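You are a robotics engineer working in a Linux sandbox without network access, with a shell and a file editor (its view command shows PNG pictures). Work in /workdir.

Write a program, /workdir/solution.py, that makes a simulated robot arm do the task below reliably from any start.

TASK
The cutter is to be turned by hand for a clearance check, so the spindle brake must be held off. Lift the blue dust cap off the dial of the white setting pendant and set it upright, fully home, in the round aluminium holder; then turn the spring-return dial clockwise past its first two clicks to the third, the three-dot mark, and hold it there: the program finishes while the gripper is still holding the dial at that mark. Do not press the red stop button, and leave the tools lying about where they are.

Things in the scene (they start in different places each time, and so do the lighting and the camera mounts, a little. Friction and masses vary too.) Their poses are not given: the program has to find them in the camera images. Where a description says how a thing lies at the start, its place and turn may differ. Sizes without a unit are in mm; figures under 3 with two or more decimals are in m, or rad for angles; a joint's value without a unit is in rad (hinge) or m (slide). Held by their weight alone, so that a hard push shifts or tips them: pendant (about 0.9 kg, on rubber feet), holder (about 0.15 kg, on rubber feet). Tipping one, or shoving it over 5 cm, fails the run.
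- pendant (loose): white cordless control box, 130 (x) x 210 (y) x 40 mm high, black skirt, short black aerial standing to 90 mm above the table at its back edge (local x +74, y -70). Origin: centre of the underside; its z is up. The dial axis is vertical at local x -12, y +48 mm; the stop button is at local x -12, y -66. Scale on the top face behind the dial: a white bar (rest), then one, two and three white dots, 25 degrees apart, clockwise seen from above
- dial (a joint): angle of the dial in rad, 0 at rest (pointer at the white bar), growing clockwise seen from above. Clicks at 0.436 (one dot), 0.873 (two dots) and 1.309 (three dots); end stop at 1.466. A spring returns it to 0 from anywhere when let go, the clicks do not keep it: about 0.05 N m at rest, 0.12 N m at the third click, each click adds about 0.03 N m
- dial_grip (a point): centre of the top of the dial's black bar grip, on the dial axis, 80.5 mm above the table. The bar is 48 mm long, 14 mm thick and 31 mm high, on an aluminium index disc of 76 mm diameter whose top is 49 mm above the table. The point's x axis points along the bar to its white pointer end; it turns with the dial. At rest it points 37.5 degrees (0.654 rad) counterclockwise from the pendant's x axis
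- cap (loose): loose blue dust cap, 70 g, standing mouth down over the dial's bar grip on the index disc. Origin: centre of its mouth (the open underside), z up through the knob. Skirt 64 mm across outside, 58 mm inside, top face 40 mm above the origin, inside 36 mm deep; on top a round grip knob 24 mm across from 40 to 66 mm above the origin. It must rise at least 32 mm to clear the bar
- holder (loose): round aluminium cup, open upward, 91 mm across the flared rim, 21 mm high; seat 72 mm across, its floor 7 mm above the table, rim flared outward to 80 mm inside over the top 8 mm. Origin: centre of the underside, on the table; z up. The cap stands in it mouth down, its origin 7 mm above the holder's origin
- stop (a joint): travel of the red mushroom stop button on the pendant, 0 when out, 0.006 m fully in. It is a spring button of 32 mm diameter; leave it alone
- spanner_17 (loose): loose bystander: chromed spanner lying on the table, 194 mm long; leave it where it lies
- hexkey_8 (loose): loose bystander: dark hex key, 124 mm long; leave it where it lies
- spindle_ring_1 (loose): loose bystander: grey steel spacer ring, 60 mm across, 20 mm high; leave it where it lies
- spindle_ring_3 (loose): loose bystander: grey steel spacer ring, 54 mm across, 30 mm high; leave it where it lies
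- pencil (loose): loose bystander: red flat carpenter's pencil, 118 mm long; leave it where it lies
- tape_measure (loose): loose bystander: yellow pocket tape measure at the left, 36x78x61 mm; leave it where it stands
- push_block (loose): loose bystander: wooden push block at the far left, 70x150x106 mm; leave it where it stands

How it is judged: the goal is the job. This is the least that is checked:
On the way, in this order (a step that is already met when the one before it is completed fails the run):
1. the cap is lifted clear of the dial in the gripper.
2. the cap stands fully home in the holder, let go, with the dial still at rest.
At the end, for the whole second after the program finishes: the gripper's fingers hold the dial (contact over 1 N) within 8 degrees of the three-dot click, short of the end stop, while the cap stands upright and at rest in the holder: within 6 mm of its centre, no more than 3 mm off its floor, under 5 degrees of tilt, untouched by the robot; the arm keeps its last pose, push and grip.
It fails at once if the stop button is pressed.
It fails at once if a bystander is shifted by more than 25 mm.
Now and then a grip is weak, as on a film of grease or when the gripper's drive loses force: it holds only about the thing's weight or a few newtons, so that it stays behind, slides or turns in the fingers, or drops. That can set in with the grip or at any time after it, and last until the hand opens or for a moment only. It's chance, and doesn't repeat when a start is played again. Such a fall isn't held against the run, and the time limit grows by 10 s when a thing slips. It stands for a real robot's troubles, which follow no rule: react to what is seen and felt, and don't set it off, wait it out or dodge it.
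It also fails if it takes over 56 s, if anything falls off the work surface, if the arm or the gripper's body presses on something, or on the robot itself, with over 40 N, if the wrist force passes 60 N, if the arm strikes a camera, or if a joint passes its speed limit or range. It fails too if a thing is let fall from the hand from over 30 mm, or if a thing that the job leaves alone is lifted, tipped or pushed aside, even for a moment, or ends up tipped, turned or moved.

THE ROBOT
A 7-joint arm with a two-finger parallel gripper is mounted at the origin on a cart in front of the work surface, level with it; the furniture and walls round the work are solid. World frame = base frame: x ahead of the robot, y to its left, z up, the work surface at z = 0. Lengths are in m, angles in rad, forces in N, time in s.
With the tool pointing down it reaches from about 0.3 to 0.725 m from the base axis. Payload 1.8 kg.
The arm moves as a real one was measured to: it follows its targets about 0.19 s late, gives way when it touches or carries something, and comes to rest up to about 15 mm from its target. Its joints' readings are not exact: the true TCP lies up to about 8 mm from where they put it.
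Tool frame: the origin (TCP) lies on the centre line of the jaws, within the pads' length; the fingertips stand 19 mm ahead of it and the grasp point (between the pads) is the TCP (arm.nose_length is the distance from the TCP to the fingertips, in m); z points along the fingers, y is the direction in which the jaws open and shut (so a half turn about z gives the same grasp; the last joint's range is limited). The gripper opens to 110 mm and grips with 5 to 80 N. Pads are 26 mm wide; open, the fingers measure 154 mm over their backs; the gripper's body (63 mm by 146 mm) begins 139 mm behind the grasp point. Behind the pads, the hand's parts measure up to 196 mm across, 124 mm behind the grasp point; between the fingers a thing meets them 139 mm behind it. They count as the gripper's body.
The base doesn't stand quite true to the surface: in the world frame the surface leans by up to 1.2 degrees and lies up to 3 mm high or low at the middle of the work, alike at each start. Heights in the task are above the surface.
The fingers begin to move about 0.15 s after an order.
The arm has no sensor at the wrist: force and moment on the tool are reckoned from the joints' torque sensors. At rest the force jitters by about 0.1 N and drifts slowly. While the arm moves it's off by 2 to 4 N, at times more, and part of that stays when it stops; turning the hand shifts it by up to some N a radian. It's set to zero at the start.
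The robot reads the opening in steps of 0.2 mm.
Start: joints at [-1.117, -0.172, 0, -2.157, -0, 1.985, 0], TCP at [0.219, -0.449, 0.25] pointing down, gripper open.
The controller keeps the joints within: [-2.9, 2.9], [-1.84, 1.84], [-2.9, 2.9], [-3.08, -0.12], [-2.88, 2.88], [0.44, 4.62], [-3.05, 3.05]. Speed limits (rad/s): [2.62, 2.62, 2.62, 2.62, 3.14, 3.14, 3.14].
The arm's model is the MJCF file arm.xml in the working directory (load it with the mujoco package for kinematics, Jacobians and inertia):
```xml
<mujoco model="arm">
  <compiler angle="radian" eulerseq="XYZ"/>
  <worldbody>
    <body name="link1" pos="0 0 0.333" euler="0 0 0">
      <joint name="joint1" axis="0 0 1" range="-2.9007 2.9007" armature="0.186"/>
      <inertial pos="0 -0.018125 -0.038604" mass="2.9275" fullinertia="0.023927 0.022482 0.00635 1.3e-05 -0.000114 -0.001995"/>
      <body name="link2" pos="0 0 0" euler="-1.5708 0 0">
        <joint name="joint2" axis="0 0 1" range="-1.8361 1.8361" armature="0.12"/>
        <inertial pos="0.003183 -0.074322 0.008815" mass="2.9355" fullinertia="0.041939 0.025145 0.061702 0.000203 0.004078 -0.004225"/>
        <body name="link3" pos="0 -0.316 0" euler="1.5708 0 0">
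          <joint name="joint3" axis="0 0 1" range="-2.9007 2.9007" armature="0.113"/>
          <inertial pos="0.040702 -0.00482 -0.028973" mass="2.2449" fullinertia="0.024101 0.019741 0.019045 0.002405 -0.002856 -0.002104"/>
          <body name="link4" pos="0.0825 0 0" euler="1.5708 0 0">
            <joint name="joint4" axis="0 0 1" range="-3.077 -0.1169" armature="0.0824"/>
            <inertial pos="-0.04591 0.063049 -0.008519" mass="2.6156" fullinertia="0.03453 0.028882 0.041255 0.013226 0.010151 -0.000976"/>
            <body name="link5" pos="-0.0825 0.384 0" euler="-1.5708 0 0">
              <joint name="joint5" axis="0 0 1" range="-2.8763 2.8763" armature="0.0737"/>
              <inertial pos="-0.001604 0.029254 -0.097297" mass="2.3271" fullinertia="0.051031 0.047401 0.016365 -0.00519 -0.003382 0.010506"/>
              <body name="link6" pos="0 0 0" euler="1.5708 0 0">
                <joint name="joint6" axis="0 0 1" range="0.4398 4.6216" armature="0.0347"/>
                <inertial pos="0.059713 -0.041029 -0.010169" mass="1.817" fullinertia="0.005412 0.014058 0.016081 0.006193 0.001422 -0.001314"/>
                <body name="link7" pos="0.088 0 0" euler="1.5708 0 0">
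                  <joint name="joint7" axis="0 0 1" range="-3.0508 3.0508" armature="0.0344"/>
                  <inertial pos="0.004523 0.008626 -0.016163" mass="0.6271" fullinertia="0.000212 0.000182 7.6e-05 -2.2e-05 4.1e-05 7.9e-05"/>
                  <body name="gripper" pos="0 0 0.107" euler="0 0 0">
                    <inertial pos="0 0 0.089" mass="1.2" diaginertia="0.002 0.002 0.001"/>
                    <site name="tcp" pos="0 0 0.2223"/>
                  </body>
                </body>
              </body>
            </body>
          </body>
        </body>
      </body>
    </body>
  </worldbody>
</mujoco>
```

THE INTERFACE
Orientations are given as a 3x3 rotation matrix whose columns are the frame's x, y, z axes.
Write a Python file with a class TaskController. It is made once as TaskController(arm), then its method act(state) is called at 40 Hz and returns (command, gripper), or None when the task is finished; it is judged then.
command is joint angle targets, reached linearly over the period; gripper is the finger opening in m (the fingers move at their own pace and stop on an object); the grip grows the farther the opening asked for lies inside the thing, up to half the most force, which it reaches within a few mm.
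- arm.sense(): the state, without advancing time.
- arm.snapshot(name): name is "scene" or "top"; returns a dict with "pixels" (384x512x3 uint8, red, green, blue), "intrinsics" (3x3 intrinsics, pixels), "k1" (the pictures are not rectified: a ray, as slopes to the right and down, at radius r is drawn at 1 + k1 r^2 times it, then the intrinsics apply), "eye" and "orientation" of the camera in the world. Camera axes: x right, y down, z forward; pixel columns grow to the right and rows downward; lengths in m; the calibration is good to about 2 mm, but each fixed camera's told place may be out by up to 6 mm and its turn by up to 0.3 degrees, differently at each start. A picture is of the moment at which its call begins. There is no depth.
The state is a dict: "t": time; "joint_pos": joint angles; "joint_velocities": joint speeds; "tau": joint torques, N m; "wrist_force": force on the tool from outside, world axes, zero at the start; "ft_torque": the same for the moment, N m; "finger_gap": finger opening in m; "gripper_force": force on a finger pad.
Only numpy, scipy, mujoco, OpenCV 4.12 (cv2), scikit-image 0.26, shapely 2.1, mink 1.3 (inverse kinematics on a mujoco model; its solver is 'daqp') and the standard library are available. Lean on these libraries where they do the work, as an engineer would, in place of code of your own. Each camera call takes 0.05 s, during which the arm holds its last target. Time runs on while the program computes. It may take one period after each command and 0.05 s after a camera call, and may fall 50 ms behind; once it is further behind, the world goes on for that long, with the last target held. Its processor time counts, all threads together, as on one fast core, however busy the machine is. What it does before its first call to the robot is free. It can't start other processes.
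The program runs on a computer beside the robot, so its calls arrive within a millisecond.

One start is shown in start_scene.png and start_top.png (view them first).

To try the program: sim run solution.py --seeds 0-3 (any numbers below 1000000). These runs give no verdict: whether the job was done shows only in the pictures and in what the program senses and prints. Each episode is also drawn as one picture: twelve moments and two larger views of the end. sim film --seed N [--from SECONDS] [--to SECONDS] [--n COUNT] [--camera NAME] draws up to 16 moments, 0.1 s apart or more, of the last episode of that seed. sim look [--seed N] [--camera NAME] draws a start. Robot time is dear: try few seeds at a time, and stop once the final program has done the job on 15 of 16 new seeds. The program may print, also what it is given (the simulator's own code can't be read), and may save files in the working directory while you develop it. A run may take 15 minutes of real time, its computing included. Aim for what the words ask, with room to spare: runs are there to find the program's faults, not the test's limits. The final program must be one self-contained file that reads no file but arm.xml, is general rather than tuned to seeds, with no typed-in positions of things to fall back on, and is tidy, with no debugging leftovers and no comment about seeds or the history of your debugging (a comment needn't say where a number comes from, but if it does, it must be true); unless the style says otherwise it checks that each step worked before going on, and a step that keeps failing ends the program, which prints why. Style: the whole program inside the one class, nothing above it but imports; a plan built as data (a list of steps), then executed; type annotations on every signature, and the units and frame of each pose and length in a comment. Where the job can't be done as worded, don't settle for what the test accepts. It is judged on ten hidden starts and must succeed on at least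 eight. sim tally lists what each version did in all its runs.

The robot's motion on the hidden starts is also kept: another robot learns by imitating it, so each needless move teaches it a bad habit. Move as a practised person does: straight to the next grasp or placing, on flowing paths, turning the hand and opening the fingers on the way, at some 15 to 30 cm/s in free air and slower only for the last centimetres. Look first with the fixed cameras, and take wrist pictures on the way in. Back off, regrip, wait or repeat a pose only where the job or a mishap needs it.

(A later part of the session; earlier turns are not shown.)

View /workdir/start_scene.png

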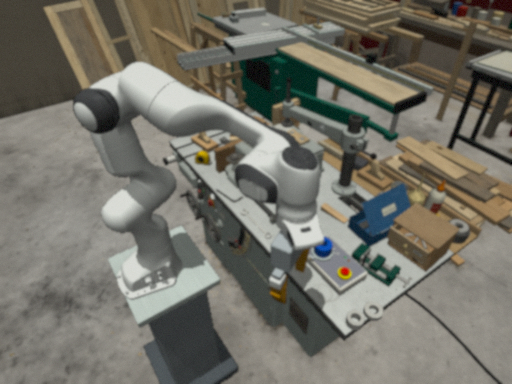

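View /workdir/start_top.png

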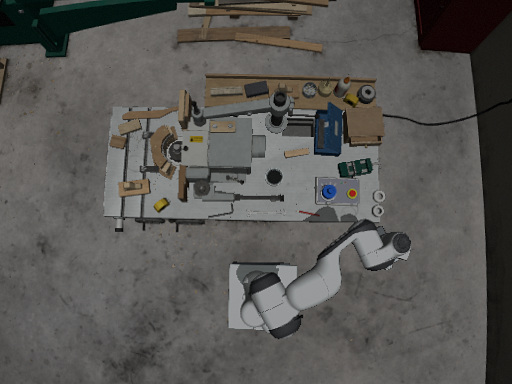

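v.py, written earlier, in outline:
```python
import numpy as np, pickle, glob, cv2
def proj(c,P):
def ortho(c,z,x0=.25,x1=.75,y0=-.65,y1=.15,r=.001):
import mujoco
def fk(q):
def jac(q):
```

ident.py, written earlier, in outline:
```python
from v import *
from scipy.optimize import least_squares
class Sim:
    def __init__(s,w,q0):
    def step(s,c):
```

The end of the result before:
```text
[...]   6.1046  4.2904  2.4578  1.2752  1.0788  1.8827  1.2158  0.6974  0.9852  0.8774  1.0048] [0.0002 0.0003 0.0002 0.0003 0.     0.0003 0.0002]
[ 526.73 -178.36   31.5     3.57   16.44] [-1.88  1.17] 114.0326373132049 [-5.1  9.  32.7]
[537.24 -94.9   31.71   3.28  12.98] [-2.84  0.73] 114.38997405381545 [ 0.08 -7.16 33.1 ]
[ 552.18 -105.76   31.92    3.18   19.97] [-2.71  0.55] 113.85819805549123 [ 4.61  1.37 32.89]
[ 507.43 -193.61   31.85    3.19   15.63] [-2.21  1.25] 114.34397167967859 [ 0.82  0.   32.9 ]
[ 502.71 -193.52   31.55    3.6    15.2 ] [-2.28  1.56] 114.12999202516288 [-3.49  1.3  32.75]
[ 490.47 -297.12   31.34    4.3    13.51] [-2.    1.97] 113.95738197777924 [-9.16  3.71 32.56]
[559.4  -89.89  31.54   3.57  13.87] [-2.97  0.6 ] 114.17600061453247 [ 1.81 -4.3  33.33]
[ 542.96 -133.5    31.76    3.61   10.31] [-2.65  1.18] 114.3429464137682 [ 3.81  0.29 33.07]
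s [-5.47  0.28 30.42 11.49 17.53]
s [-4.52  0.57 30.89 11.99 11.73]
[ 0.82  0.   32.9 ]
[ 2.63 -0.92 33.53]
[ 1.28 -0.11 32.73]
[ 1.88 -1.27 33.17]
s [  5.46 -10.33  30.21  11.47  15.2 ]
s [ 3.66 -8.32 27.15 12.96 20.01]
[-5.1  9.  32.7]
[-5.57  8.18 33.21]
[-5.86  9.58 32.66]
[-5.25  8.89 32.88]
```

```bash
cd /workdir; cat > solution.py <<'E'
"""Move the pendant's dust cap into its holder, then turn the dial to the third click and hold it."""
from collections import deque
from typing import Any, Callable, Generator, NamedTuple

import cv2
import mink
import mujoco
import numpy as np
from scipy.optimize import least_squares
from scipy.spatial.transform import Rotation
from scipy.special import ndtr


class TaskController:
    """Finds the things with the fixed cameras, finds heights by touch, and runs a plan of steps.

    Units are m, rad, N and s. Positions are in the arm frame: the world frame as the joints'
    readings put it. The top camera is tied to that frame by the dark cover on the wrist, the scene
    camera by the cap. A hand pose is [x, y, z, yaw, pitch] of the TCP in the arm frame: yaw is the
    heading of the tool's x axis, and pitch leans the wrist towards that heading (0 points down).
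    A shape is a list of convex parts, back to front, each an array of corner points.
    """

    Ticks = Generator[None, None, Any]  # yields once per control period

    class Step(NamedTuple):
        name: str
        run: Callable  # raises Mishap if its own check fails
        mend: Callable  # deals with a mishap and returns the name of the step to go on from

    class Mishap(Exception):
        """A step did not have the effect it should."""

    TRIES = 4

    # Heights above the work surface, m.
    DISC_Z, BAR_TOP_Z, SEAT_Z, COLLAR_Z, AERIAL_Z = 0.049, 0.0805, 0.007, 0.043, 0.090
    # The cap, m: heights are along its axis from its mouth.
    CAP_RADIUS, CAP_FACE, KNOB_RADIUS, KNOB_TOP = 0.032, 0.040, 0.012, 0.066
    # The pendant, m in its own frame, measured from the dial axis.
    STOP_XY, AERIAL_XY = np.array([0.0, -0.114]), np.array([0.086, -0.118])
    BAR_THICKNESS, COLLAR_RADIUS, SEAT_RADIUS, RIM_RADIUS = 0.014, 0.0235, 0.036, 0.0455  # m
    # rad: the bar's heading at rest from the pendant's x axis, and the clockwise turn from rest.
    BAR_AT_REST, THIRD_CLICK = 0.654, 1.309

    # The hand, m in the tool frame: the wrist's cover lies on the tool axis, behind the TCP.
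    COVER_BEHIND, COVER_RADIUS, PAD_HALF_WIDTH = 0.397, 0.0328, 0.013
    OPENING, SQUEEZE = 0.046, 0.008  # m: jaws on the way in; how far a grip is ordered into a thing
    FIRM_GRIP = 15.0  # N on a pad
    SPEED, TURN_RATE = 0.18, 0.9  # mean m/s and rad/s of a move in free air
    CREEP = 0.013  # m searched slowly on either side of an expected contact
    OUT_OF_VIEW = np.array([0.32, 0.0, 0.20])  # m, arm frame: a TCP place that hides nothing

    # The arm's impedance, fitted to logged motion: per joint (N m/rad, N m s/rad, N m), and at the
    # flange (N/m and N m/rad, N s/m and N m s/rad).
    JOINT_STIFFNESS = np.array([40.0, 30.0, 50.0, 25.0, 35.0, 25.0, 10.0])
    JOINT_DAMPING = np.array([5.6, 7.4, 8.0, 6.1, 4.3, 2.5, 1.3])
    JOINT_FRICTION = np.array([0.70, 1.09, 0.60, 0.85, 0.80, 0.60, 0.40])
    JOINT_BIAS = np.array([0.08, 1.25, 0.22, -0.66, 0.0, -0.19, 0.0])
    FLANGE_STIFFNESS, FLANGE_DAMPING = np.repeat([405.0, 15.0], 3), np.repeat([36.5, 2.0], 3)
    DELAY = 0.1  # s from an order to its effect

    BLUR = {"top": 0.45, "scene": 1.15}  # px
    CIRCLE = np.c_[np.cos(np.arange(32) * np.pi / 16), np.sin(np.arange(32) * np.pi / 16)]
    UP = np.array([0.0, 0.0, 1.0])

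    def __init__(self, arm: Any) -> None:
        self.arm = arm
        self.nose = float(arm.nose_length)  # m from the TCP to the fingertips
        self.model = mujoco.MjModel.from_xml_path("arm.xml")
        self.data = mujoco.MjData(self.model)
        self.ik = mink.Configuration(self.model)
        self.ik_tasks = [mink.FrameTask("tcp", "site", 1.0, 1.0),
                         mink.PostureTask(self.model, [0, 0, 0.02, 0, 0, 0, 0])]
        self.ik_tasks[1].set_target(np.zeros(7))

        self.state: dict = {}
        self.origin = np.zeros(5)  # hand pose that the moves are added to
        self.moves: list[tuple[float, float, np.ndarray]] = []  # start, duration, change of pose
        self.history: deque = deque(maxlen=12)  # time, joint angles and speeds of the reference
        self.yielding = False  # whether the TCP is left to give way to what it holds
        self.jaws = 0.11  # m, opening ordered

        self.eye_shift = {"top": np.zeros(3), "scene": np.zeros(3)}  # m, told eye to arm frame
        self.scene_tied = False
        # m, arm frame: points on the work surface under the dial axis and the holder's centre,
        # the stop button's collar as the scene camera first saw it, and the cap's mouth.
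        self.dial, self.holder, self.stop, self.cap = np.zeros((4, 3))
        self.cap_axis = self.UP  # unit vector, arm frame, mouth to knob
        self.cap_in_hand = np.zeros(3)  # m, tool frame: the cap's mouth
        self.upright_pitch = 0.0  # rad: the hand's pitch at which the held cap is upright
        self.pendant_yaw = self.view_yaw = 0.0  # rad, arm frame; view_yaw: scene camera to dial

        self.plan = [
            self.Step("survey", self._survey, self._wait_for_new_picture),
            self.Step("grasp the cap", self._grasp_cap, self._find_cap_again),
            self.Step("seat the cap", self._seat_cap, self._find_cap_again),
            self.Step("let go of the cap", self._release_cap, self._find_cap_again),
            self.Step("grasp the dial", self._grasp_dial, self._let_dial_back),
            self.Step("turn and hold the dial", self._turn_dial, self._let_dial_back),
        ]
        self.runner = self._execute()

    def act(self, state: dict) -> tuple[np.ndarray, float] | None:
        self.state = state
        try:
            next(self.runner)
        except StopIteration:
            return None
        return self._joint_targets(), self.jaws

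    def _execute(self) -> Ticks:
        """Run the plan, mending after each mishap, until it is done or a step keeps failing."""
        self._anchor(self._hand_pose())
        names = [step.name for step in self.plan]
        failures = dict.fromkeys(names, 0)
        index = 0
        while index < len(self.plan):
            step = self.plan[index]
            try:
                yield from step.run()
                index += 1
            except self.Mishap as mishap:
                failures[step.name] += 1
                print(f"{self.state['t']:.1f} s, {step.name}: {mishap}")
                try:
                    if failures[step.name] == self.TRIES:
                        raise self.Mishap(f"it failed {self.TRIES} times")
                    index = names.index((yield from step.mend()))
                except self.Mishap as reason:
                    print(f"Giving up on '{step.name}': {reason}")
                    return
        print("The cap is in the holder and the dial is held at the third click.")

    # ------------------------------------------------------------------ steps

    def _survey(self) -> Ticks:
        """Find the cap, the pendant and the holder from above."""
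        self._tie_top_camera(view := self._look("top"))
        pairs = [(cap, stop) for cap in self._blobs(view, self._is_blue, 0.08, self.CAP_RADIUS)
                 for stop in self._blobs(view, self._is_warm, self.COLLAR_Z, self.COLLAR_RADIUS)
                 if abs(np.linalg.norm((cap - stop)[:2]) - np.linalg.norm(self.STOP_XY)) < 0.012]
        holder = self._find_holder(view)
        if not pairs or holder is None:
            raise self.Mishap("the capped pendant and the holder are not both in view")
        self.cap, _ = self._fit_cap(view, np.r_[pairs[0][0][:2], self.DISC_Z], np.eye(3)[:2])
        across = self.cap - self._fit_stop(view, pairs[0][1])[0]
        self.dial, self.holder = self.cap - self.DISC_Z * self.UP, holder
        self.pendant_yaw = np.arctan2(across[1], across[0]) - np.pi / 2
        sight = self.dial - self.arm.snapshot("scene")["eye"]
        self.view_yaw = np.arctan2(sight[1], sight[0])
        yield

    def _grasp_cap(self) -> Ticks:
        """Take the cap by its knob, and see where it has come to lie in the hand."""
        tilt = float(np.arccos(self.cap_axis[2]))
        if tilt == 0.0:
            yield from self._reach_standing_cap()
        else:
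            yield from self._reach_leaning_cap(tilt)
        self.jaws = 2 * self.KNOB_RADIUS - self.SQUEEZE
        yield
        if not self.scene_tied:
            self._tie_scene_camera(self._look("scene"))  # the fingers have not begun to move yet
        yield from self._grip(2 * self.KNOB_RADIUS)

        # The jaws have pushed the cap onto their centre line; by how much tells where things are.
        position, axes = self._tcp()
        self.cap_in_hand = (self.cap - position) @ axes * [1, 0, 1]
        if tilt == 0.0:
            seen, misfit = self._fit_cap(self._look("scene"), self.cap, axes.T[1:2])
            error = axes[:, 1] * ((position - seen) @ axes[:, 1]) * [1, 1, 0]
            if misfit < 0.4 and np.linalg.norm(error) < 0.012:
                self._shift_frame(error)

    def _reach_standing_cap(self) -> Ticks:
        """Come down round the knob until the fingertips rest on the cap's top face."""
        self.jaws, self.upright_pitch = self.OPENING, 0.0
        goal = np.r_[self.cap + (self.CAP_FACE + self.nose) * self.UP, self.view_yaw, 0.0]
        self._fly(goal, max(goal[2] + 0.05, self._travel_z()), creep=True)
        if not (yield from self._descend_to_contact(goal[2] + 0.035)):
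            raise self.Mishap("the fingertips met nothing")
        rise = self._tcp()[0][2] - goal[2]
        if rise > self.CREEP + 0.004:
            raise self.Mishap("the fingertips came down on the knob")
        self._shift_frame(rise * self.UP)

    def _reach_leaning_cap(self, tilt: float) -> Ticks:
        """Come in round the knob of a fallen cap, leaning the hand part of the way with it."""
        lean = min(tilt, max(np.radians(30), tilt / 2))
        heading = np.arctan2(self.cap_axis[1], self.cap_axis[0])
        yaw = self._nearest_grasp_yaw(heading, 0.0)
        sign = np.sign(np.cos(yaw - heading))
        self.jaws, self.upright_pitch = self.OPENING + 0.01, sign * (lean - tilt)
        reach = self.nose * np.cos(tilt - lean) + self.PAD_HALF_WIDTH * np.sin(tilt - lean)
        goal = np.r_[self.cap + (self.CAP_FACE + reach + 0.004) * self.cap_axis, yaw, sign * lean]
        way_in = np.r_[0.035 * self._axes(goal)[:, 2], 0.0, 0.0]
        self._fly(goal - way_in, max((goal - way_in)[2], self._travel_z()))
        self._add_move(way_in, 0.8, self._time_left() - 0.2)
        yield from self._wait(self._time_left())

    def _seat_cap(self) -> Ticks:
        """Lift the cap clear, carry it over and lower it until it meets the holder."""
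        goal = np.r_[0.0, 0.0, 0.0, self.view_yaw, self.upright_pitch]
        goal[:3] = self.holder + self.SEAT_Z * self.UP - self._axes(goal) @ self.cap_in_hand
        mouth_z = self.BAR_TOP_Z + 0.028  # m above the surface; allows for sliding in the fingers
        self._fly(goal, goal[2] - self.SEAT_Z + mouth_z, creep=True)
        touched = yield from self._descend_to_contact(goal[2] + 0.035, holding=True)
        position, axes = self._tcp()
        self.cap, self.cap_axis = position + axes @ self.cap_in_hand, self.UP
        if not touched:
            raise self.Mishap("the cap met no floor")

    def _release_cap(self) -> Ticks:
        """Open the jaws and check, by the height felt and by sight, that the cap is home."""
        self.jaws = self.OPENING
        yield from self._wait(1.0, lambda: self.state["finger_gap"] > self.OPENING - 0.008)
        if not self._is_home(self.cap, self.UP):
            raise self.Mishap("the cap was stopped short of the holder's floor")
        if not self._cap_is_seen_at(self.cap):
            raise self.Mishap("the cap is not seen standing in the holder")
        if self.upright_pitch:
            self._add_move(np.r_[-0.035 * self._tcp()[1][:, 2], 0.0, 0.0], 0.4)
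            yield from self._wait(0.1)

    def _grasp_dial(self) -> Ticks:
        """Take the bar, with the hand a little clockwise so that the dial can give way to it."""
        self.jaws = self.OPENING
        yaw = self._nearest_grasp_yaw(self.pendant_yaw + self.BAR_AT_REST, self.THIRD_CLICK / 2)
        goal = np.r_[self.dial + (self.DISC_Z + 0.007 + self.nose) * self.UP, yaw - 0.025, 0.0]
        if np.abs(goal - self._goal()).max() > 0.008:
            self._fly(goal, self._travel_z())
            yield from self._wait(self._time_left() - 0.2)
        self.jaws = self.BAR_THICKNESS - self.SQUEEZE
        yield from self._wait(self._time_left())
        if self._tcp()[0][2] > goal[2] + 0.008:
            raise self.Mishap("the fingers came down on the bar")
        self.yielding = True
        yield from self._grip(self.BAR_THICKNESS)

    def _turn_dial(self) -> Ticks:
        """Turn to the third click, and check the grip and the angle against the pendant."""
        self._anchor(np.r_[self._tcp()[0], self._goal()[3:]])
        start = self._tcp()[0]
        pendant_yaw = self.pendant_yaw
        for _ in range(self.TRIES):
            mark = pendant_yaw + self.BAR_AT_REST - self.THIRD_CLICK
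            turn = self._nearest_grasp_yaw(mark, self._hand_pose()[3] - 0.5) - self._hand_pose()[3]
            if abs(turn) < np.radians(3):
                return
            self._add_move(np.r_[0.0, 0.0, 0.0, turn, 0.0], 0.4 + abs(turn) * 0.8)
            if (yield from self._wait(self._time_left() + 0.15, self._bar_has_slipped)):
                raise self.Mishap("the bar has turned in the fingers")
            pendant_yaw = self.pendant_yaw + self._pendant_twist(self._tcp()[0] - start)
            yield
            if self._bar_has_slipped() or not self._holds(self.BAR_THICKNESS, self.FIRM_GRIP):
                raise self.Mishap("the grip on the bar is weak")
        raise self.Mishap("the dial does not stay at the mark")

    # ------------------------------------------------------------------ mending

    def _wait_for_new_picture(self) -> Ticks:
        yield from self._wait(0.2)
        return "survey"

    def _find_cap_again(self) -> Ticks:
        """Open the hand and find the cap: where it was if it stayed behind, else by both cameras."""
        self._anchor(np.r_[self._tcp()[0], self._hand_pose()[3:]])
        self.jaws = self.OPENING
        yield from self._wait(0.45)
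        on_dial = np.linalg.norm(self.cap - self.dial - self.DISC_Z * self.UP) < 0.012
        if on_dial and self.scene_tied and self._cap_is_seen_at(self.cap):
            self.cap = self._fit_cap(self._look("scene"), self.cap, self._across_view()[:1])[0]
            return "grasp the cap"
        self._fly(np.r_[self.OUT_OF_VIEW, self.view_yaw, 0.0], self.OUT_OF_VIEW[2])
        yield from self._wait(self._time_left())
        top = self._look("top")
        self.cap, self.cap_axis = self._locate_cap(top, self._look("scene"))
        if (holder := self._find_holder(top)) is not None:
            self.holder = holder
        if self.cap_axis[2] < -0.35:
            raise self.Mishap("the cap lies on its knob, which the jaws cannot reach")
        return "grasp the dial" if self._is_home(self.cap, self.cap_axis) else "grasp the cap"

    def _let_dial_back(self) -> Ticks:
        """Guide the dial back to rest and open the hand for a fresh grip."""
        pose = self._hand_pose()
        rest = self._nearest_grasp_yaw(self.pendant_yaw + self.BAR_AT_REST, self.THIRD_CLICK / 2)
        self._anchor(np.r_[pose[:4], 0.0])
        self._add_move(np.r_[0.0, 0.0, 0.0, rest - 0.025 - pose[3], 0.0],
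                       0.3 + abs(rest - pose[3]) * 0.6)
        yield from self._wait(self._time_left() - 0.2)
        self.jaws = self.OPENING
        yield from self._wait(0.5)
        self.yielding = False
        return "grasp the dial"

    # ------------------------------------------------------------------ feeling

    def _wait(self, seconds: float, until: Callable[[], bool] = lambda: False) -> Ticks:
        """Let the moves run for a time; returns whether `until` cut it short."""
        end = self.state["t"] + seconds
        while self.state["t"] < end:
            if until():
                return True
            yield
        return False

    def _holds(self, width: float, force: float = 0.0) -> bool:
        """Whether the jaws are shut on something this wide (m) with at least this force (N)."""
        return abs(self.state["finger_gap"] - width) < 0.003 and self.state["gripper_force"] >= force

    def _bar_has_slipped(self) -> bool:
        """A bar that lags behind the hand wedges the jaws apart."""
        return abs(self.state["finger_gap"] - self.BAR_THICKNESS) > 0.002

    def _grip(self, width: float) -> Ticks:
        """Wait for the closing jaws to hold something this wide (m)."""
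        if not (yield from self._wait(0.9, lambda: self._holds(width, self.FIRM_GRIP))):
            raise self.Mishap(f"no firm grip: {self.state['gripper_force']:.0f} N "
                              f"at {self.state['finger_gap'] * 1000:.0f} mm")

    def _descend_to_contact(self, below: float, holding: bool = False) -> Ticks:
        """Run the moves until the TCP, under a height (m, arm frame), is held up; returns if it was."""
        while self._time_left() > -0.1:
            yield
            if holding and not self._holds(2 * self.KNOB_RADIUS):
                raise self.Mishap("the cap has slipped out of the fingers")
            position = self._tcp()[0]
            due = self._reference(self.state["t"] - self.DELAY)
            over_goal = np.linalg.norm((position - self._goal()[:3])[:2]) < 0.006
            sinking = self._reference(self.state["t"])[2] <= due[2]
            speed = self._jacobian(0.0)[2] @ self.state["joint_velocities"]
            if (over_goal and sinking and position[2] < below
                    and position[2] - due[2] > 0.002 and speed > -0.008):
                self._anchor(np.r_[position, self._goal()[3:]])
                return True
        return False

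    def _is_home(self, mouth: np.ndarray, axis: np.ndarray) -> bool:
        """Whether a cap (m, arm frame) stands on the holder's floor, within what can be measured."""
        offset = mouth - self.holder - self.SEAT_Z * self.UP
        return axis[2] == 1.0 and np.linalg.norm(offset[:2]) < 0.009 and offset[2] < 0.006

    # ------------------------------------------------------------------ moving

    def _tcp(self) -> tuple[np.ndarray, np.ndarray]:
        """The TCP's position (m) and axes in the arm frame, from the joints' readings."""
        self.data.qpos[:] = self.state["joint_pos"]
        mujoco.mj_fwdPosition(self.model, self.data)
        return self.data.site_xpos[0].copy(), self.data.site_xmat[0].reshape(3, 3).copy()

    def _jacobian(self, behind: float) -> np.ndarray:
        """Jacobian, as of the last _tcp call, of the point this far (m) behind the TCP."""
        jacobian = np.zeros((6, 7))
        point = self.data.site_xpos[0] - behind * self.data.site_xmat[0].reshape(3, 3)[:, 2]
        mujoco.mj_jac(self.model, self.data, jacobian[:3], jacobian[3:], point,
                      self.model.body("gripper").id)
        return jacobian

    def _hand_pose(self) -> np.ndarray:
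        position, axes = self._tcp()
        yaw = np.arctan2(axes[0, 1], -axes[1, 1])
        return np.r_[position, yaw, np.arcsin(-axes[2, 0])]

    @staticmethod
    def _axes(pose: np.ndarray) -> np.ndarray:
        """The tool's axes in the arm frame at a hand pose."""
        return Rotation.from_euler("ZYX", [pose[3], pose[4], np.pi]).as_matrix()

    @staticmethod
    def _nearest_grasp_yaw(heading: float, near: float) -> float:
        """Of the yaws (rad) half a turn apart that give the same grasp, the one nearest another."""
        return near + (heading - near + np.pi / 2) % np.pi - np.pi / 2

    def _travel_z(self) -> float:
        """Height of the TCP (m, arm frame) at which the fingertips clear the uncapped pendant."""
        return self.dial[2] + self.AERIAL_Z + 0.015 + self.nose

    def _anchor(self, pose: np.ndarray) -> None:
        """Drop all moves and stay at a hand pose."""
        self.origin, self.moves = pose, []
        self.history.clear()
        self.ik.update(self.state["joint_pos"])

    def _add_move(self, change: np.ndarray, duration: float, delay: float = 0.0) -> None:
        """Add a minimum-jerk change of hand pose; overlapping moves blend into one path."""
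        self.moves.append((self.state["t"] + max(delay, 0.0), duration, change))

    def _reference(self, time: float) -> np.ndarray:
        pose = self.origin.copy()
        for start, duration, change in self.moves:
            share = min(max((time - start) / duration, 0.0), 1.0)
            pose += change * share ** 3 * (10 - 15 * share + 6 * share ** 2)
        return pose

    def _goal(self) -> np.ndarray:
        return self._reference(np.inf)

    def _time_left(self) -> float:
        """Seconds until the arm has finished its moves."""
        ends = [start + duration + self.DELAY for start, duration, _ in self.moves]
        return max(ends, default=self.state["t"]) - self.state["t"]

    def _fly(self, goal: np.ndarray, over: float, creep: bool = False) -> None:
        """Arc to a hand pose, crossing no lower than `over` (m, arm frame).

        With `creep` the last stretch is slow and runs on past the goal, to be ended by contact.
        """
        lift = np.r_[self.UP, 0.0, 0.0]
        start, delay = self._goal(), 0.0
        if np.linalg.norm((goal - start)[:2]) < 0.008 and np.abs(goal - start)[3:].max() < 0.1:
            over = max(start[2], goal[2] + self.CREEP * creep)
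        if (rise := over - start[2]) > 0:
            self._add_move(rise * lift, 0.35 + 4 * rise)
            delay = 0.5 * (0.35 + 4 * rise)
        across = np.r_[goal[:2] - start[:2], min(rise, 0.0), goal[3:] - start[3:]]
        duration = max(np.linalg.norm(across[:3]) / self.SPEED,
                       np.linalg.norm(across[3:]) / self.TURN_RATE,
                       0.3 + 1.5 * np.sqrt(np.linalg.norm(across[:3])))
        self._add_move(across, duration, delay)
        if (fall := over - goal[2] - self.CREEP * creep) > 0 or creep:
            fall_time = 0.4 + 4 * fall
            delay += duration - 0.6 * fall_time
            self._add_move(-fall * lift, fall_time, delay)
            if creep:
                self._add_move(-2 * self.CREEP * lift, 1.1, delay + fall_time - 0.45)

    def _joint_targets(self) -> np.ndarray:
        """Targets that make the soft, lagging arm follow the reference: its model run backwards."""
        now, pose = self.state["t"], self._reference(self.state["t"])
        self.ik_tasks[0].set_target(mink.SE3.from_rotation_and_translation(
            mink.SO3.from_matrix(self._axes(pose)), pose[:3]))
        for _ in range(2):
            self.ik.integrate_inplace(mink.solve_ik(self.ik, self.ik_tasks, 1.0, "daqp", 1e-5), 1.0)
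        angles, speeds, accelerations = self.ik.q, np.zeros(7), np.zeros(7)
        if self.history:
            then, last_angles, last_speeds = self.history[-1]
            speeds = (angles - last_angles) / (now - then)
            accelerations = (speeds - last_speeds) / (now - then)
        self.history.append((now, angles, speeds))
        times, past, _ = map(np.array, zip(*self.history))
        error = np.array([np.interp(now - self.DELAY, times, joint) for joint in past.T])
        error = (error - self.state["joint_pos"]) * (np.arange(7) == 6 if self.yielding else 1.0)

        self._tcp()
        jacobian = self._jacobian(self.model.site("tcp").pos[2])
        stiffness = np.diag(self.JOINT_STIFFNESS) + jacobian.T * self.FLANGE_STIFFNESS @ jacobian
        damping = np.diag(self.JOINT_DAMPING) + jacobian.T * self.FLANGE_DAMPING @ jacobian
        inertial = np.zeros(7)
        mujoco.mj_mulM(self.model, self.data, inertial, accelerations)
        friction = self.JOINT_FRICTION * np.tanh((speeds + 2.0 * error) / 0.008)
        torque = inertial + damping @ (speeds + 0.0125 * accelerations) + friction - self.JOINT_BIAS
        targets = angles + np.linalg.solve(stiffness, torque) + 0.5 * error
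        return np.clip(targets, *(self.model.jnt_range + [0.03, -0.03]).T)

    # ------------------------------------------------------------------ seeing

    def _look(self, name: str) -> dict:
        """A picture, with the camera's eye in the arm frame and the image as floats."""
        view = {key: np.array(value, float) for key, value in self.arm.snapshot(name).items()
                if key in ("pixels", "intrinsics", "k1", "eye", "orientation")}
        self.state = self.arm.sense()
        return dict(view, eye=view["eye"] + self.eye_shift[name], blur=self.BLUR[name])

    def _shift_frame(self, shift: np.ndarray) -> None:
        """Move all that the cameras have seen by a correction (m, arm frame) found with the hand."""
        self.dial, self.holder = self.dial + shift, self.holder + shift
        self.stop, self.cap = self.stop + shift, self.cap + shift
        self.eye_shift = {name: eye + shift for name, eye in self.eye_shift.items()}

    @staticmethod
    def _project(view: dict, points: np.ndarray) -> np.ndarray:
        """Pixels of points (m, arm frame)."""
        local = (points - view["eye"]) @ view["orientation"]
        slopes = local[..., :2] / local[..., 2:]
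        slopes = slopes * (1 + view["k1"] * (slopes ** 2).sum(-1, keepdims=True))
        return slopes @ view["intrinsics"][:2, :2].T + view["intrinsics"][:2, 2]

    @staticmethod
    def _at_height(view: dict, pixel: np.ndarray, z: float) -> np.ndarray:
        """The point (m, arm frame) seen at a pixel, if it is at height z."""
        slopes = cv2.undistortPoints(np.array([[pixel]], float), view["intrinsics"],
                                     np.array([view["k1"], 0, 0, 0]))
        ray = view["orientation"] @ np.append(slopes, 1.0)
        return view["eye"] + ray * (z - view["eye"][2]) / ray[2]

    @staticmethod
    def _is_blue(pixels: np.ndarray) -> np.ndarray:
        red, green, blue = np.moveaxis(pixels, -1, 0)
        return (blue - green > 0.4 * blue) & (blue - red > 30)

    @staticmethod
    def _is_warm(pixels: np.ndarray) -> np.ndarray:
        """Strong red, orange or yellow: the stop button with its collar, and the fingers."""
        red, _, blue = np.moveaxis(pixels, -1, 0)
        return (red - blue > 0.5 * red) & (red - blue > 25)

    def _blobs(self, view: dict, colour: Callable, z: float, radius: float) -> list[np.ndarray]:
        """Centres (m, arm frame, at height z) of patches about as big as a disc of this radius."""
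        _, _, stats, centres = cv2.connectedComponentsWithStats(np.uint8(colour(view["pixels"])))
        found = []
        for label in 1 + np.flatnonzero(stats[1:, cv2.CC_STAT_AREA] > 30):
            point = self._at_height(view, centres[label], z)
            scale = view["intrinsics"][0, 0] / ((point - view["eye"]) @ view["orientation"][:, 2])
            size = stats[label, cv2.CC_STAT_AREA] / (np.pi * (radius * scale) ** 2)
            if 0.4 < size < 2.0 and np.linalg.norm(point[:2]) < 0.85:
                found.append(point)
        return found

    def _cylinder(self, base: np.ndarray, axis: np.ndarray, radius: float,
                  low: float = 0.0, high: float = 0.0) -> np.ndarray:
        """Rim points (m, arm frame) of a cylinder from `low` to `high` along an axis from a base."""
        plane = np.linalg.svd(axis[None])[2][1:]
        rim = base + radius * self.CIRCLE @ plane
        return np.vstack([rim + low * axis, rim + high * axis])

    def _cap_shape(self, mouth: np.ndarray, axis: np.ndarray) -> list[np.ndarray]:
        """Skirt, top face, knob and knob top, which are shaded differently."""
        return [self._cylinder(mouth, axis, *size) for size in (
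            (self.CAP_RADIUS, 0.0, self.CAP_FACE), (self.CAP_RADIUS, self.CAP_FACE, self.CAP_FACE),
            (self.KNOB_RADIUS, self.CAP_FACE, self.KNOB_TOP),
            (self.KNOB_RADIUS, self.KNOB_TOP, self.KNOB_TOP))]

    def _patch(self, view: dict, shape: list[np.ndarray], kind: str) -> tuple[np.ndarray, np.ndarray]:
        """Pixels round a shape, and how "blue", "warm" or "dark" they are (unit variance)."""
        outline = self._project(view, np.vstack(shape))
        limit = view["pixels"].shape[1::-1]
        (left, top), (right, bottom) = np.clip(
            [outline.min(0) - 3, outline.max(0) + 5], 0, limit).astype(int)
        pixels = view["pixels"][top:bottom, left:right]
        grid = np.dstack(np.meshgrid(np.arange(left, right), np.arange(top, bottom)))
        keep = np.ones(pixels.shape[:2], bool)
        if kind == "blue":
            values = pixels[..., 2] - pixels[..., 1]
            keep = cv2.dilate(np.uint8(self._is_warm(pixels)), np.ones((3, 3))) == 0
        elif kind == "warm":
            values = pixels[..., 0] - pixels[..., 2]
        else:
            values = pixels.mean(-1)
            values = -np.minimum(values, np.percentile(values, 60))  # evens out the background
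        return grid[keep], values[keep] / (values[keep].std() + 1e-6)

    def _residual(self, view: dict, patch: tuple, shape: list[np.ndarray]) -> np.ndarray:
        """A patch less the blurred drawing of a shape, each part in the shade that suits it best."""
        grid, values = patch
        reach = self.CIRCLE @ grid.T
        layers, free = [], np.ones(len(values))
        for part in reversed(shape):
            support = (self.CIRCLE @ self._project(view, part).T).max(1, keepdims=True)
            layers.append(free * ndtr((support - reach).min(0) / view["blur"]))
            free = free - layers[-1]
        basis = np.array(layers + [free]).T
        return basis @ np.linalg.lstsq(basis, values, rcond=None)[0] - values

    def _fit(self, views: list[dict], kind: str, shape: Callable,
             guess: np.ndarray) -> tuple[np.ndarray, float]:
        """Parameters (m) at which a shape best explains the views, and the misfit (0 to 1)."""
        for _ in range(2):
            patches = [self._patch(view, shape(guess), kind) for view in views]

            def residual(parameters: np.ndarray) -> np.ndarray:
                parts = shape(parameters)
                return np.concatenate([self._residual(view, patch, parts)
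                                       for view, patch in zip(views, patches)])

            result = least_squares(lambda step: residual(guess + step), np.zeros(len(guess)),
                                   x_scale=0.005, ftol=1e-3, max_nfev=8)
            guess = guess + result.x
            if np.abs(result.x).max() < 0.004:
                break
        return guess, float(result.fun.std())

    def _fit_cap(self, view: dict, mouth: np.ndarray, ways: np.ndarray) -> tuple[np.ndarray, float]:
        """An upright cap's mouth (m, arm frame), sought from a guess along the given directions."""
        parts = self._cap_shape(mouth, self.UP)
        shift, misfit = self._fit([view], "blue", lambda x: [part + x @ ways for part in parts],
                                  np.zeros(len(ways)))
        return mouth + shift @ ways, misfit

    def _fit_disc(self, view: dict, kind: str, centre: np.ndarray,
                  radius: float, half_height: float = 0.0) -> tuple[np.ndarray, float]:
        """A level disc's centre (m, arm frame), sought from a guess at the same height."""
        part = self._cylinder(centre, self.UP, radius, -half_height, half_height)
        shift, misfit = self._fit([view], kind, lambda x: [part + np.append(x, 0.0)], np.zeros(2))
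        return centre + np.append(shift, 0.0), misfit

    def _fit_stop(self, view: dict, collar: np.ndarray) -> tuple[np.ndarray, float]:
        return self._fit_disc(view, "warm", collar, self.COLLAR_RADIUS, 0.003)

    def _find_holder(self, view: dict) -> np.ndarray | None:
        """The empty holder's origin (m, arm frame): a dark floor in a bright rim, within reach."""
        scale = view["intrinsics"][0, 0] / view["eye"][2]  # px per m on the surface
        half = round(self.RIM_RADIUS * scale)
        radii = np.hypot(*np.ogrid[-half:half + 1, -half:half + 1])
        template = np.float32(ndtr(radii - self.SEAT_RADIUS * scale))
        scores = cv2.matchTemplate(np.float32(view["pixels"].mean(-1)), template, cv2.TM_CCOEFF_NORMED)
        rows, columns = np.nonzero((scores > 0.85) & (scores == cv2.dilate(scores, np.ones((9, 9)))))
        floor_z = self.dial[2] + self.SEAT_Z + 0.003  # the seat's wall hides the floor's near edge
        for peak in np.argsort(-scores[rows, columns]):
            guess = self._at_height(view, np.array([columns[peak], rows[peak]]) + half, floor_z)
            if guess[0] > 0.0 and 0.28 < np.linalg.norm(guess[:2]) < 0.76:
                centre, misfit = self._fit_disc(view, "dark", guess, self.SEAT_RADIUS)
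                if misfit < 0.3:
                    return np.r_[centre[:2], self.dial[2]]
        return None

    def _tie_top_camera(self, view: dict) -> None:
        """Shift the top camera so that it sees the wrist's cover where the joints put it."""
        position, axes = self._tcp()
        cover = position - self.COVER_BEHIND * axes[:, 2]
        seen, misfit = self._fit_disc(view, "dark", cover, self.COVER_RADIUS)
        if misfit > 0.6 or np.linalg.norm(cover - seen) > 0.025:
            raise self.Mishap("the wrist's cover is not seen where it should be")
        self.eye_shift["top"] += cover - seen
        view["eye"] += cover - seen

    def _across_view(self) -> np.ndarray:
        """The level and the vertical direction (arm frame) in which the scene camera sees shifts."""
        return np.array([[-np.sin(self.view_yaw), np.cos(self.view_yaw), 0.0], self.UP])

    def _tie_scene_camera(self, view: dict) -> None:
        """Shift the scene camera so that it sees the cap at its known place, and note the stop."""
        seen, misfit = self._fit_cap(view, self.cap, self._across_view())
        if misfit > 0.5:
            raise self.Mishap("the cap is not seen between the fingers")
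        self.eye_shift["scene"] += self.cap - seen
        view["eye"] += self.cap - seen
        offset = Rotation.from_euler("z", self.pendant_yaw).apply(np.r_[self.STOP_XY, self.COLLAR_Z])
        self.stop = self._fit_stop(view, self.dial + offset)[0]
        self.scene_tied = True

    def _cap_is_seen_at(self, mouth: np.ndarray) -> bool:
        """Whether the scene camera sees the cap upright about this place (m, arm frame)."""
        seen, misfit = self._fit_cap(self._look("scene"), mouth, self._across_view())
        return misfit < 0.4 and np.linalg.norm(seen - mouth) < 0.009

    def _pendant_twist(self, dial_shift: np.ndarray) -> float:
        """How far (rad) the pendant has turned, given its dial's shift (m, arm frame)."""
        seen, misfit = self._fit_stop(self._look("scene"), self.stop)
        before, after = (self.stop - self.dial)[:2], (seen - self.dial - dial_shift)[:2]
        if misfit > 0.5:
            return 0.0
        return float(np.angle(complex(*after) / complex(*before)))

    def _locate_cap(self, top: dict, scene: dict) -> tuple[np.ndarray, np.ndarray]:
        """The mouth (m) and axis, in the arm frame, of a cap lying anyhow, from both cameras."""
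        views, middle = [top, scene], 0.025  # m from the mouth to the middle of the cap's outline
        blue = cv2.blur(np.float32(self._is_blue(scene["pixels"])), (11, 11))
        rays = [np.linspace(blob, blob + (top["eye"] - blob) * 0.05, 20)
                for blob in self._blobs(top, self._is_blue, self.dial[2] + 0.02, self.CAP_RADIUS)]
        if not rays:
            raise self.Mishap("the cap is nowhere in view")
        points = np.vstack(rays)
        columns, rows = np.clip(self._project(scene, points).round().astype(int), 0,
                                np.array(blue.shape[::-1]) - 1).T
        centre = points[blue[rows, columns].argmax()]

        def pose(x: np.ndarray) -> tuple[np.ndarray, np.ndarray]:
            axis = x[3:] / np.linalg.norm(x[3:])  # x: the middle, and a vector along the axis
            return x[:3] - middle * axis, axis

        axes = [self.UP, -self.UP] + [np.r_[np.sin(tilt) * way, np.cos(tilt)]
                                      for tilt in (0.7, np.pi / 2) for way in self.CIRCLE[::8]]
        fits = [self._fit(views, "blue", lambda x: self._cap_shape(*pose(x)), np.r_[centre, 0.03 * axis])
                for axis in axes]
        best, misfit = min(fits, key=lambda fit: fit[1])
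        if misfit > 0.45:
            raise self.Mishap("the cap's pose cannot be made out")
        mouth, axis = pose(best)
        return mouth, self.UP if axis[2] > np.cos(np.radians(6)) else axis
E
cat > off.py <<'E'
from v import *
from ident import Sim
import time, importlib
from solution import TaskController as T
np.set_printoptions(precision=2,suppress=True,linewidth=170)
class Arm:
    nose_length=.019
    def snapshot(s,n): return s.d[n][0]
    def sense(s): return s.d['st']
class C(T):
    def _fit(s,*a):
        t=time.process_time(); r=super()._fit(*a); print('   ',a[1],r[0]*1e3,round(r[1],2),'%.0fms'%(1e3*(time.process_time()-t)),end=''); return r
for f in sorted(glob.glob('d/p*.pk')):
    a=Arm(); a.d=pickle.load(open(f,'rb')); c=C(a); t=time.process_time(); c.act(a.d['st']); print('\n',c.dial*1e3,(c.holder-c.eye_shift['top'])*1e3,np.degrees(c.pendant_yaw),time.process_time()-t)
c=T(a); S=Sim(np.load('w.npy'),a.d['st']['joint_pos']); c.state=a.d['st']; c._anchor(c._hand_pose()); rec=[]
for g,o,cr in [([.5,-.2,.108,.78,0],.158,1),([.43,-.42,.066,.78,0],.167,1),([.5,-.2,.075,.3,0],.124,0),([.55,-.05,.066,.78,.7],.167,1)]:
    c._fly(np.array(g),o,cr)
    while c._time_left()>-.4:
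        t0=time.process_time(); u=c._joint_targets(); t0=time.process_time()-t0; S.step(u); c.state=dict(t=c.state['t']+.025,joint_pos=S.d.qpos.copy())
        r=c._reference(c.state['t']-c.DELAY); rec.append((c.state['t'],c._hand_pose(),r,S.d.qvel.copy(),t0,u-S.d.qpos))
t,p,r,v,ct,u=map(np.array,zip(*rec)); print(ct.mean())
plot(t,[('err',(p-r)[:,:3]*1e3),('ang',np.degrees(p-r)[:,3:]),('speed',np.linalg.norm(np.gradient(p[:,:3],t,axis=0),axis=1)),('z',p[:,2]),('qv',v),('u',u)])
E
OMP_NUM_THREADS=1 python off.py
```

View /workdir/a.png

```text
    dark [-4.44  9.  ] 0.47 9ms    dark [ 0.52 -2.17] 0.32 4ms0.0 s, survey: the capped pendant and the holder are not both in view

 [0. 0. 0.] [-4.44  9.    0.  ] 0.0 0.036211319999999936
    dark [ 1.06 -7.51] 0.47 6ms    dark [ 0.9  -0.42] 0.21 3ms    blue [0.37 0.15] 0.14 3ms    warm [ 0.37 -0.75] 0.18 2ms
 [535.95 -87.36   0.  ] [ 473.44 -439.14    0.  ] -7.2705585765252785 0.032335329999999995
    dark [ 5.07 -0.01] 0.38 6ms    dark [ 2.54 -0.07] 0.31 3ms0.0 s, survey: the capped pendant and the holder are not both in view

 [0. 0. 0.] [ 5.07 -0.01  0.  ] 0.0 0.029344629999999983
    dark [ 1.37 -0.46] 0.33 4ms    dark [ 0.33 -2.56] 0.27 3ms    blue [ 0.7  -0.27] 0.16 3ms    warm [0.11 0.18] 0.12 2ms
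 [ 505.67 -192.92    0.  ] [ 432.42 -421.34    0.  ] -22.201660170762114 0.030891440000000103
    dark [-2.34  0.66] 0.64 4ms0.0 s, survey: the wrist's cover is not seen where it should be

 [0. 0. 0.] [0. 0. 0.] 0.0 0.009875570000000056
    dark [-8.3  3.2] 0.56 7ms    dark [ 0.92 -1.76] 0.22 4ms    blue [ 0.14 -0.82] 0.15 5ms    warm [ 0.28 -0.29] 0.14 2ms
 [ 498.4 -300.     0. ] [ 554.1  -151.39    0.  ] -20.559679490185673 0.03477006000000005
    dark [ 2.36 -4.59] 0.52 5ms    dark [-0.66  0.55] 0.25 3ms    blue [0.47 0.72] 0.15 4ms    warm [ 0.72 -0.17] 0.2 2ms
 [556.81 -85.25   0.  ] [ 437.85 -389.01    0.  ] -12.57926862722869 0.030602970000000007
    dark [4.63 0.04] 0.52 5ms    dark [ 2.9  -1.13] 0.26 4ms    blue [-0.49  0.21] 0.11 4ms    warm [ 0.62 -0.21] 0.17 2ms
 [ 538.01 -133.46    0.  ] [ 502.41 -392.35    0.  ] -16.518546868352676 0.033837429999999946
0.0005886811727078896
```

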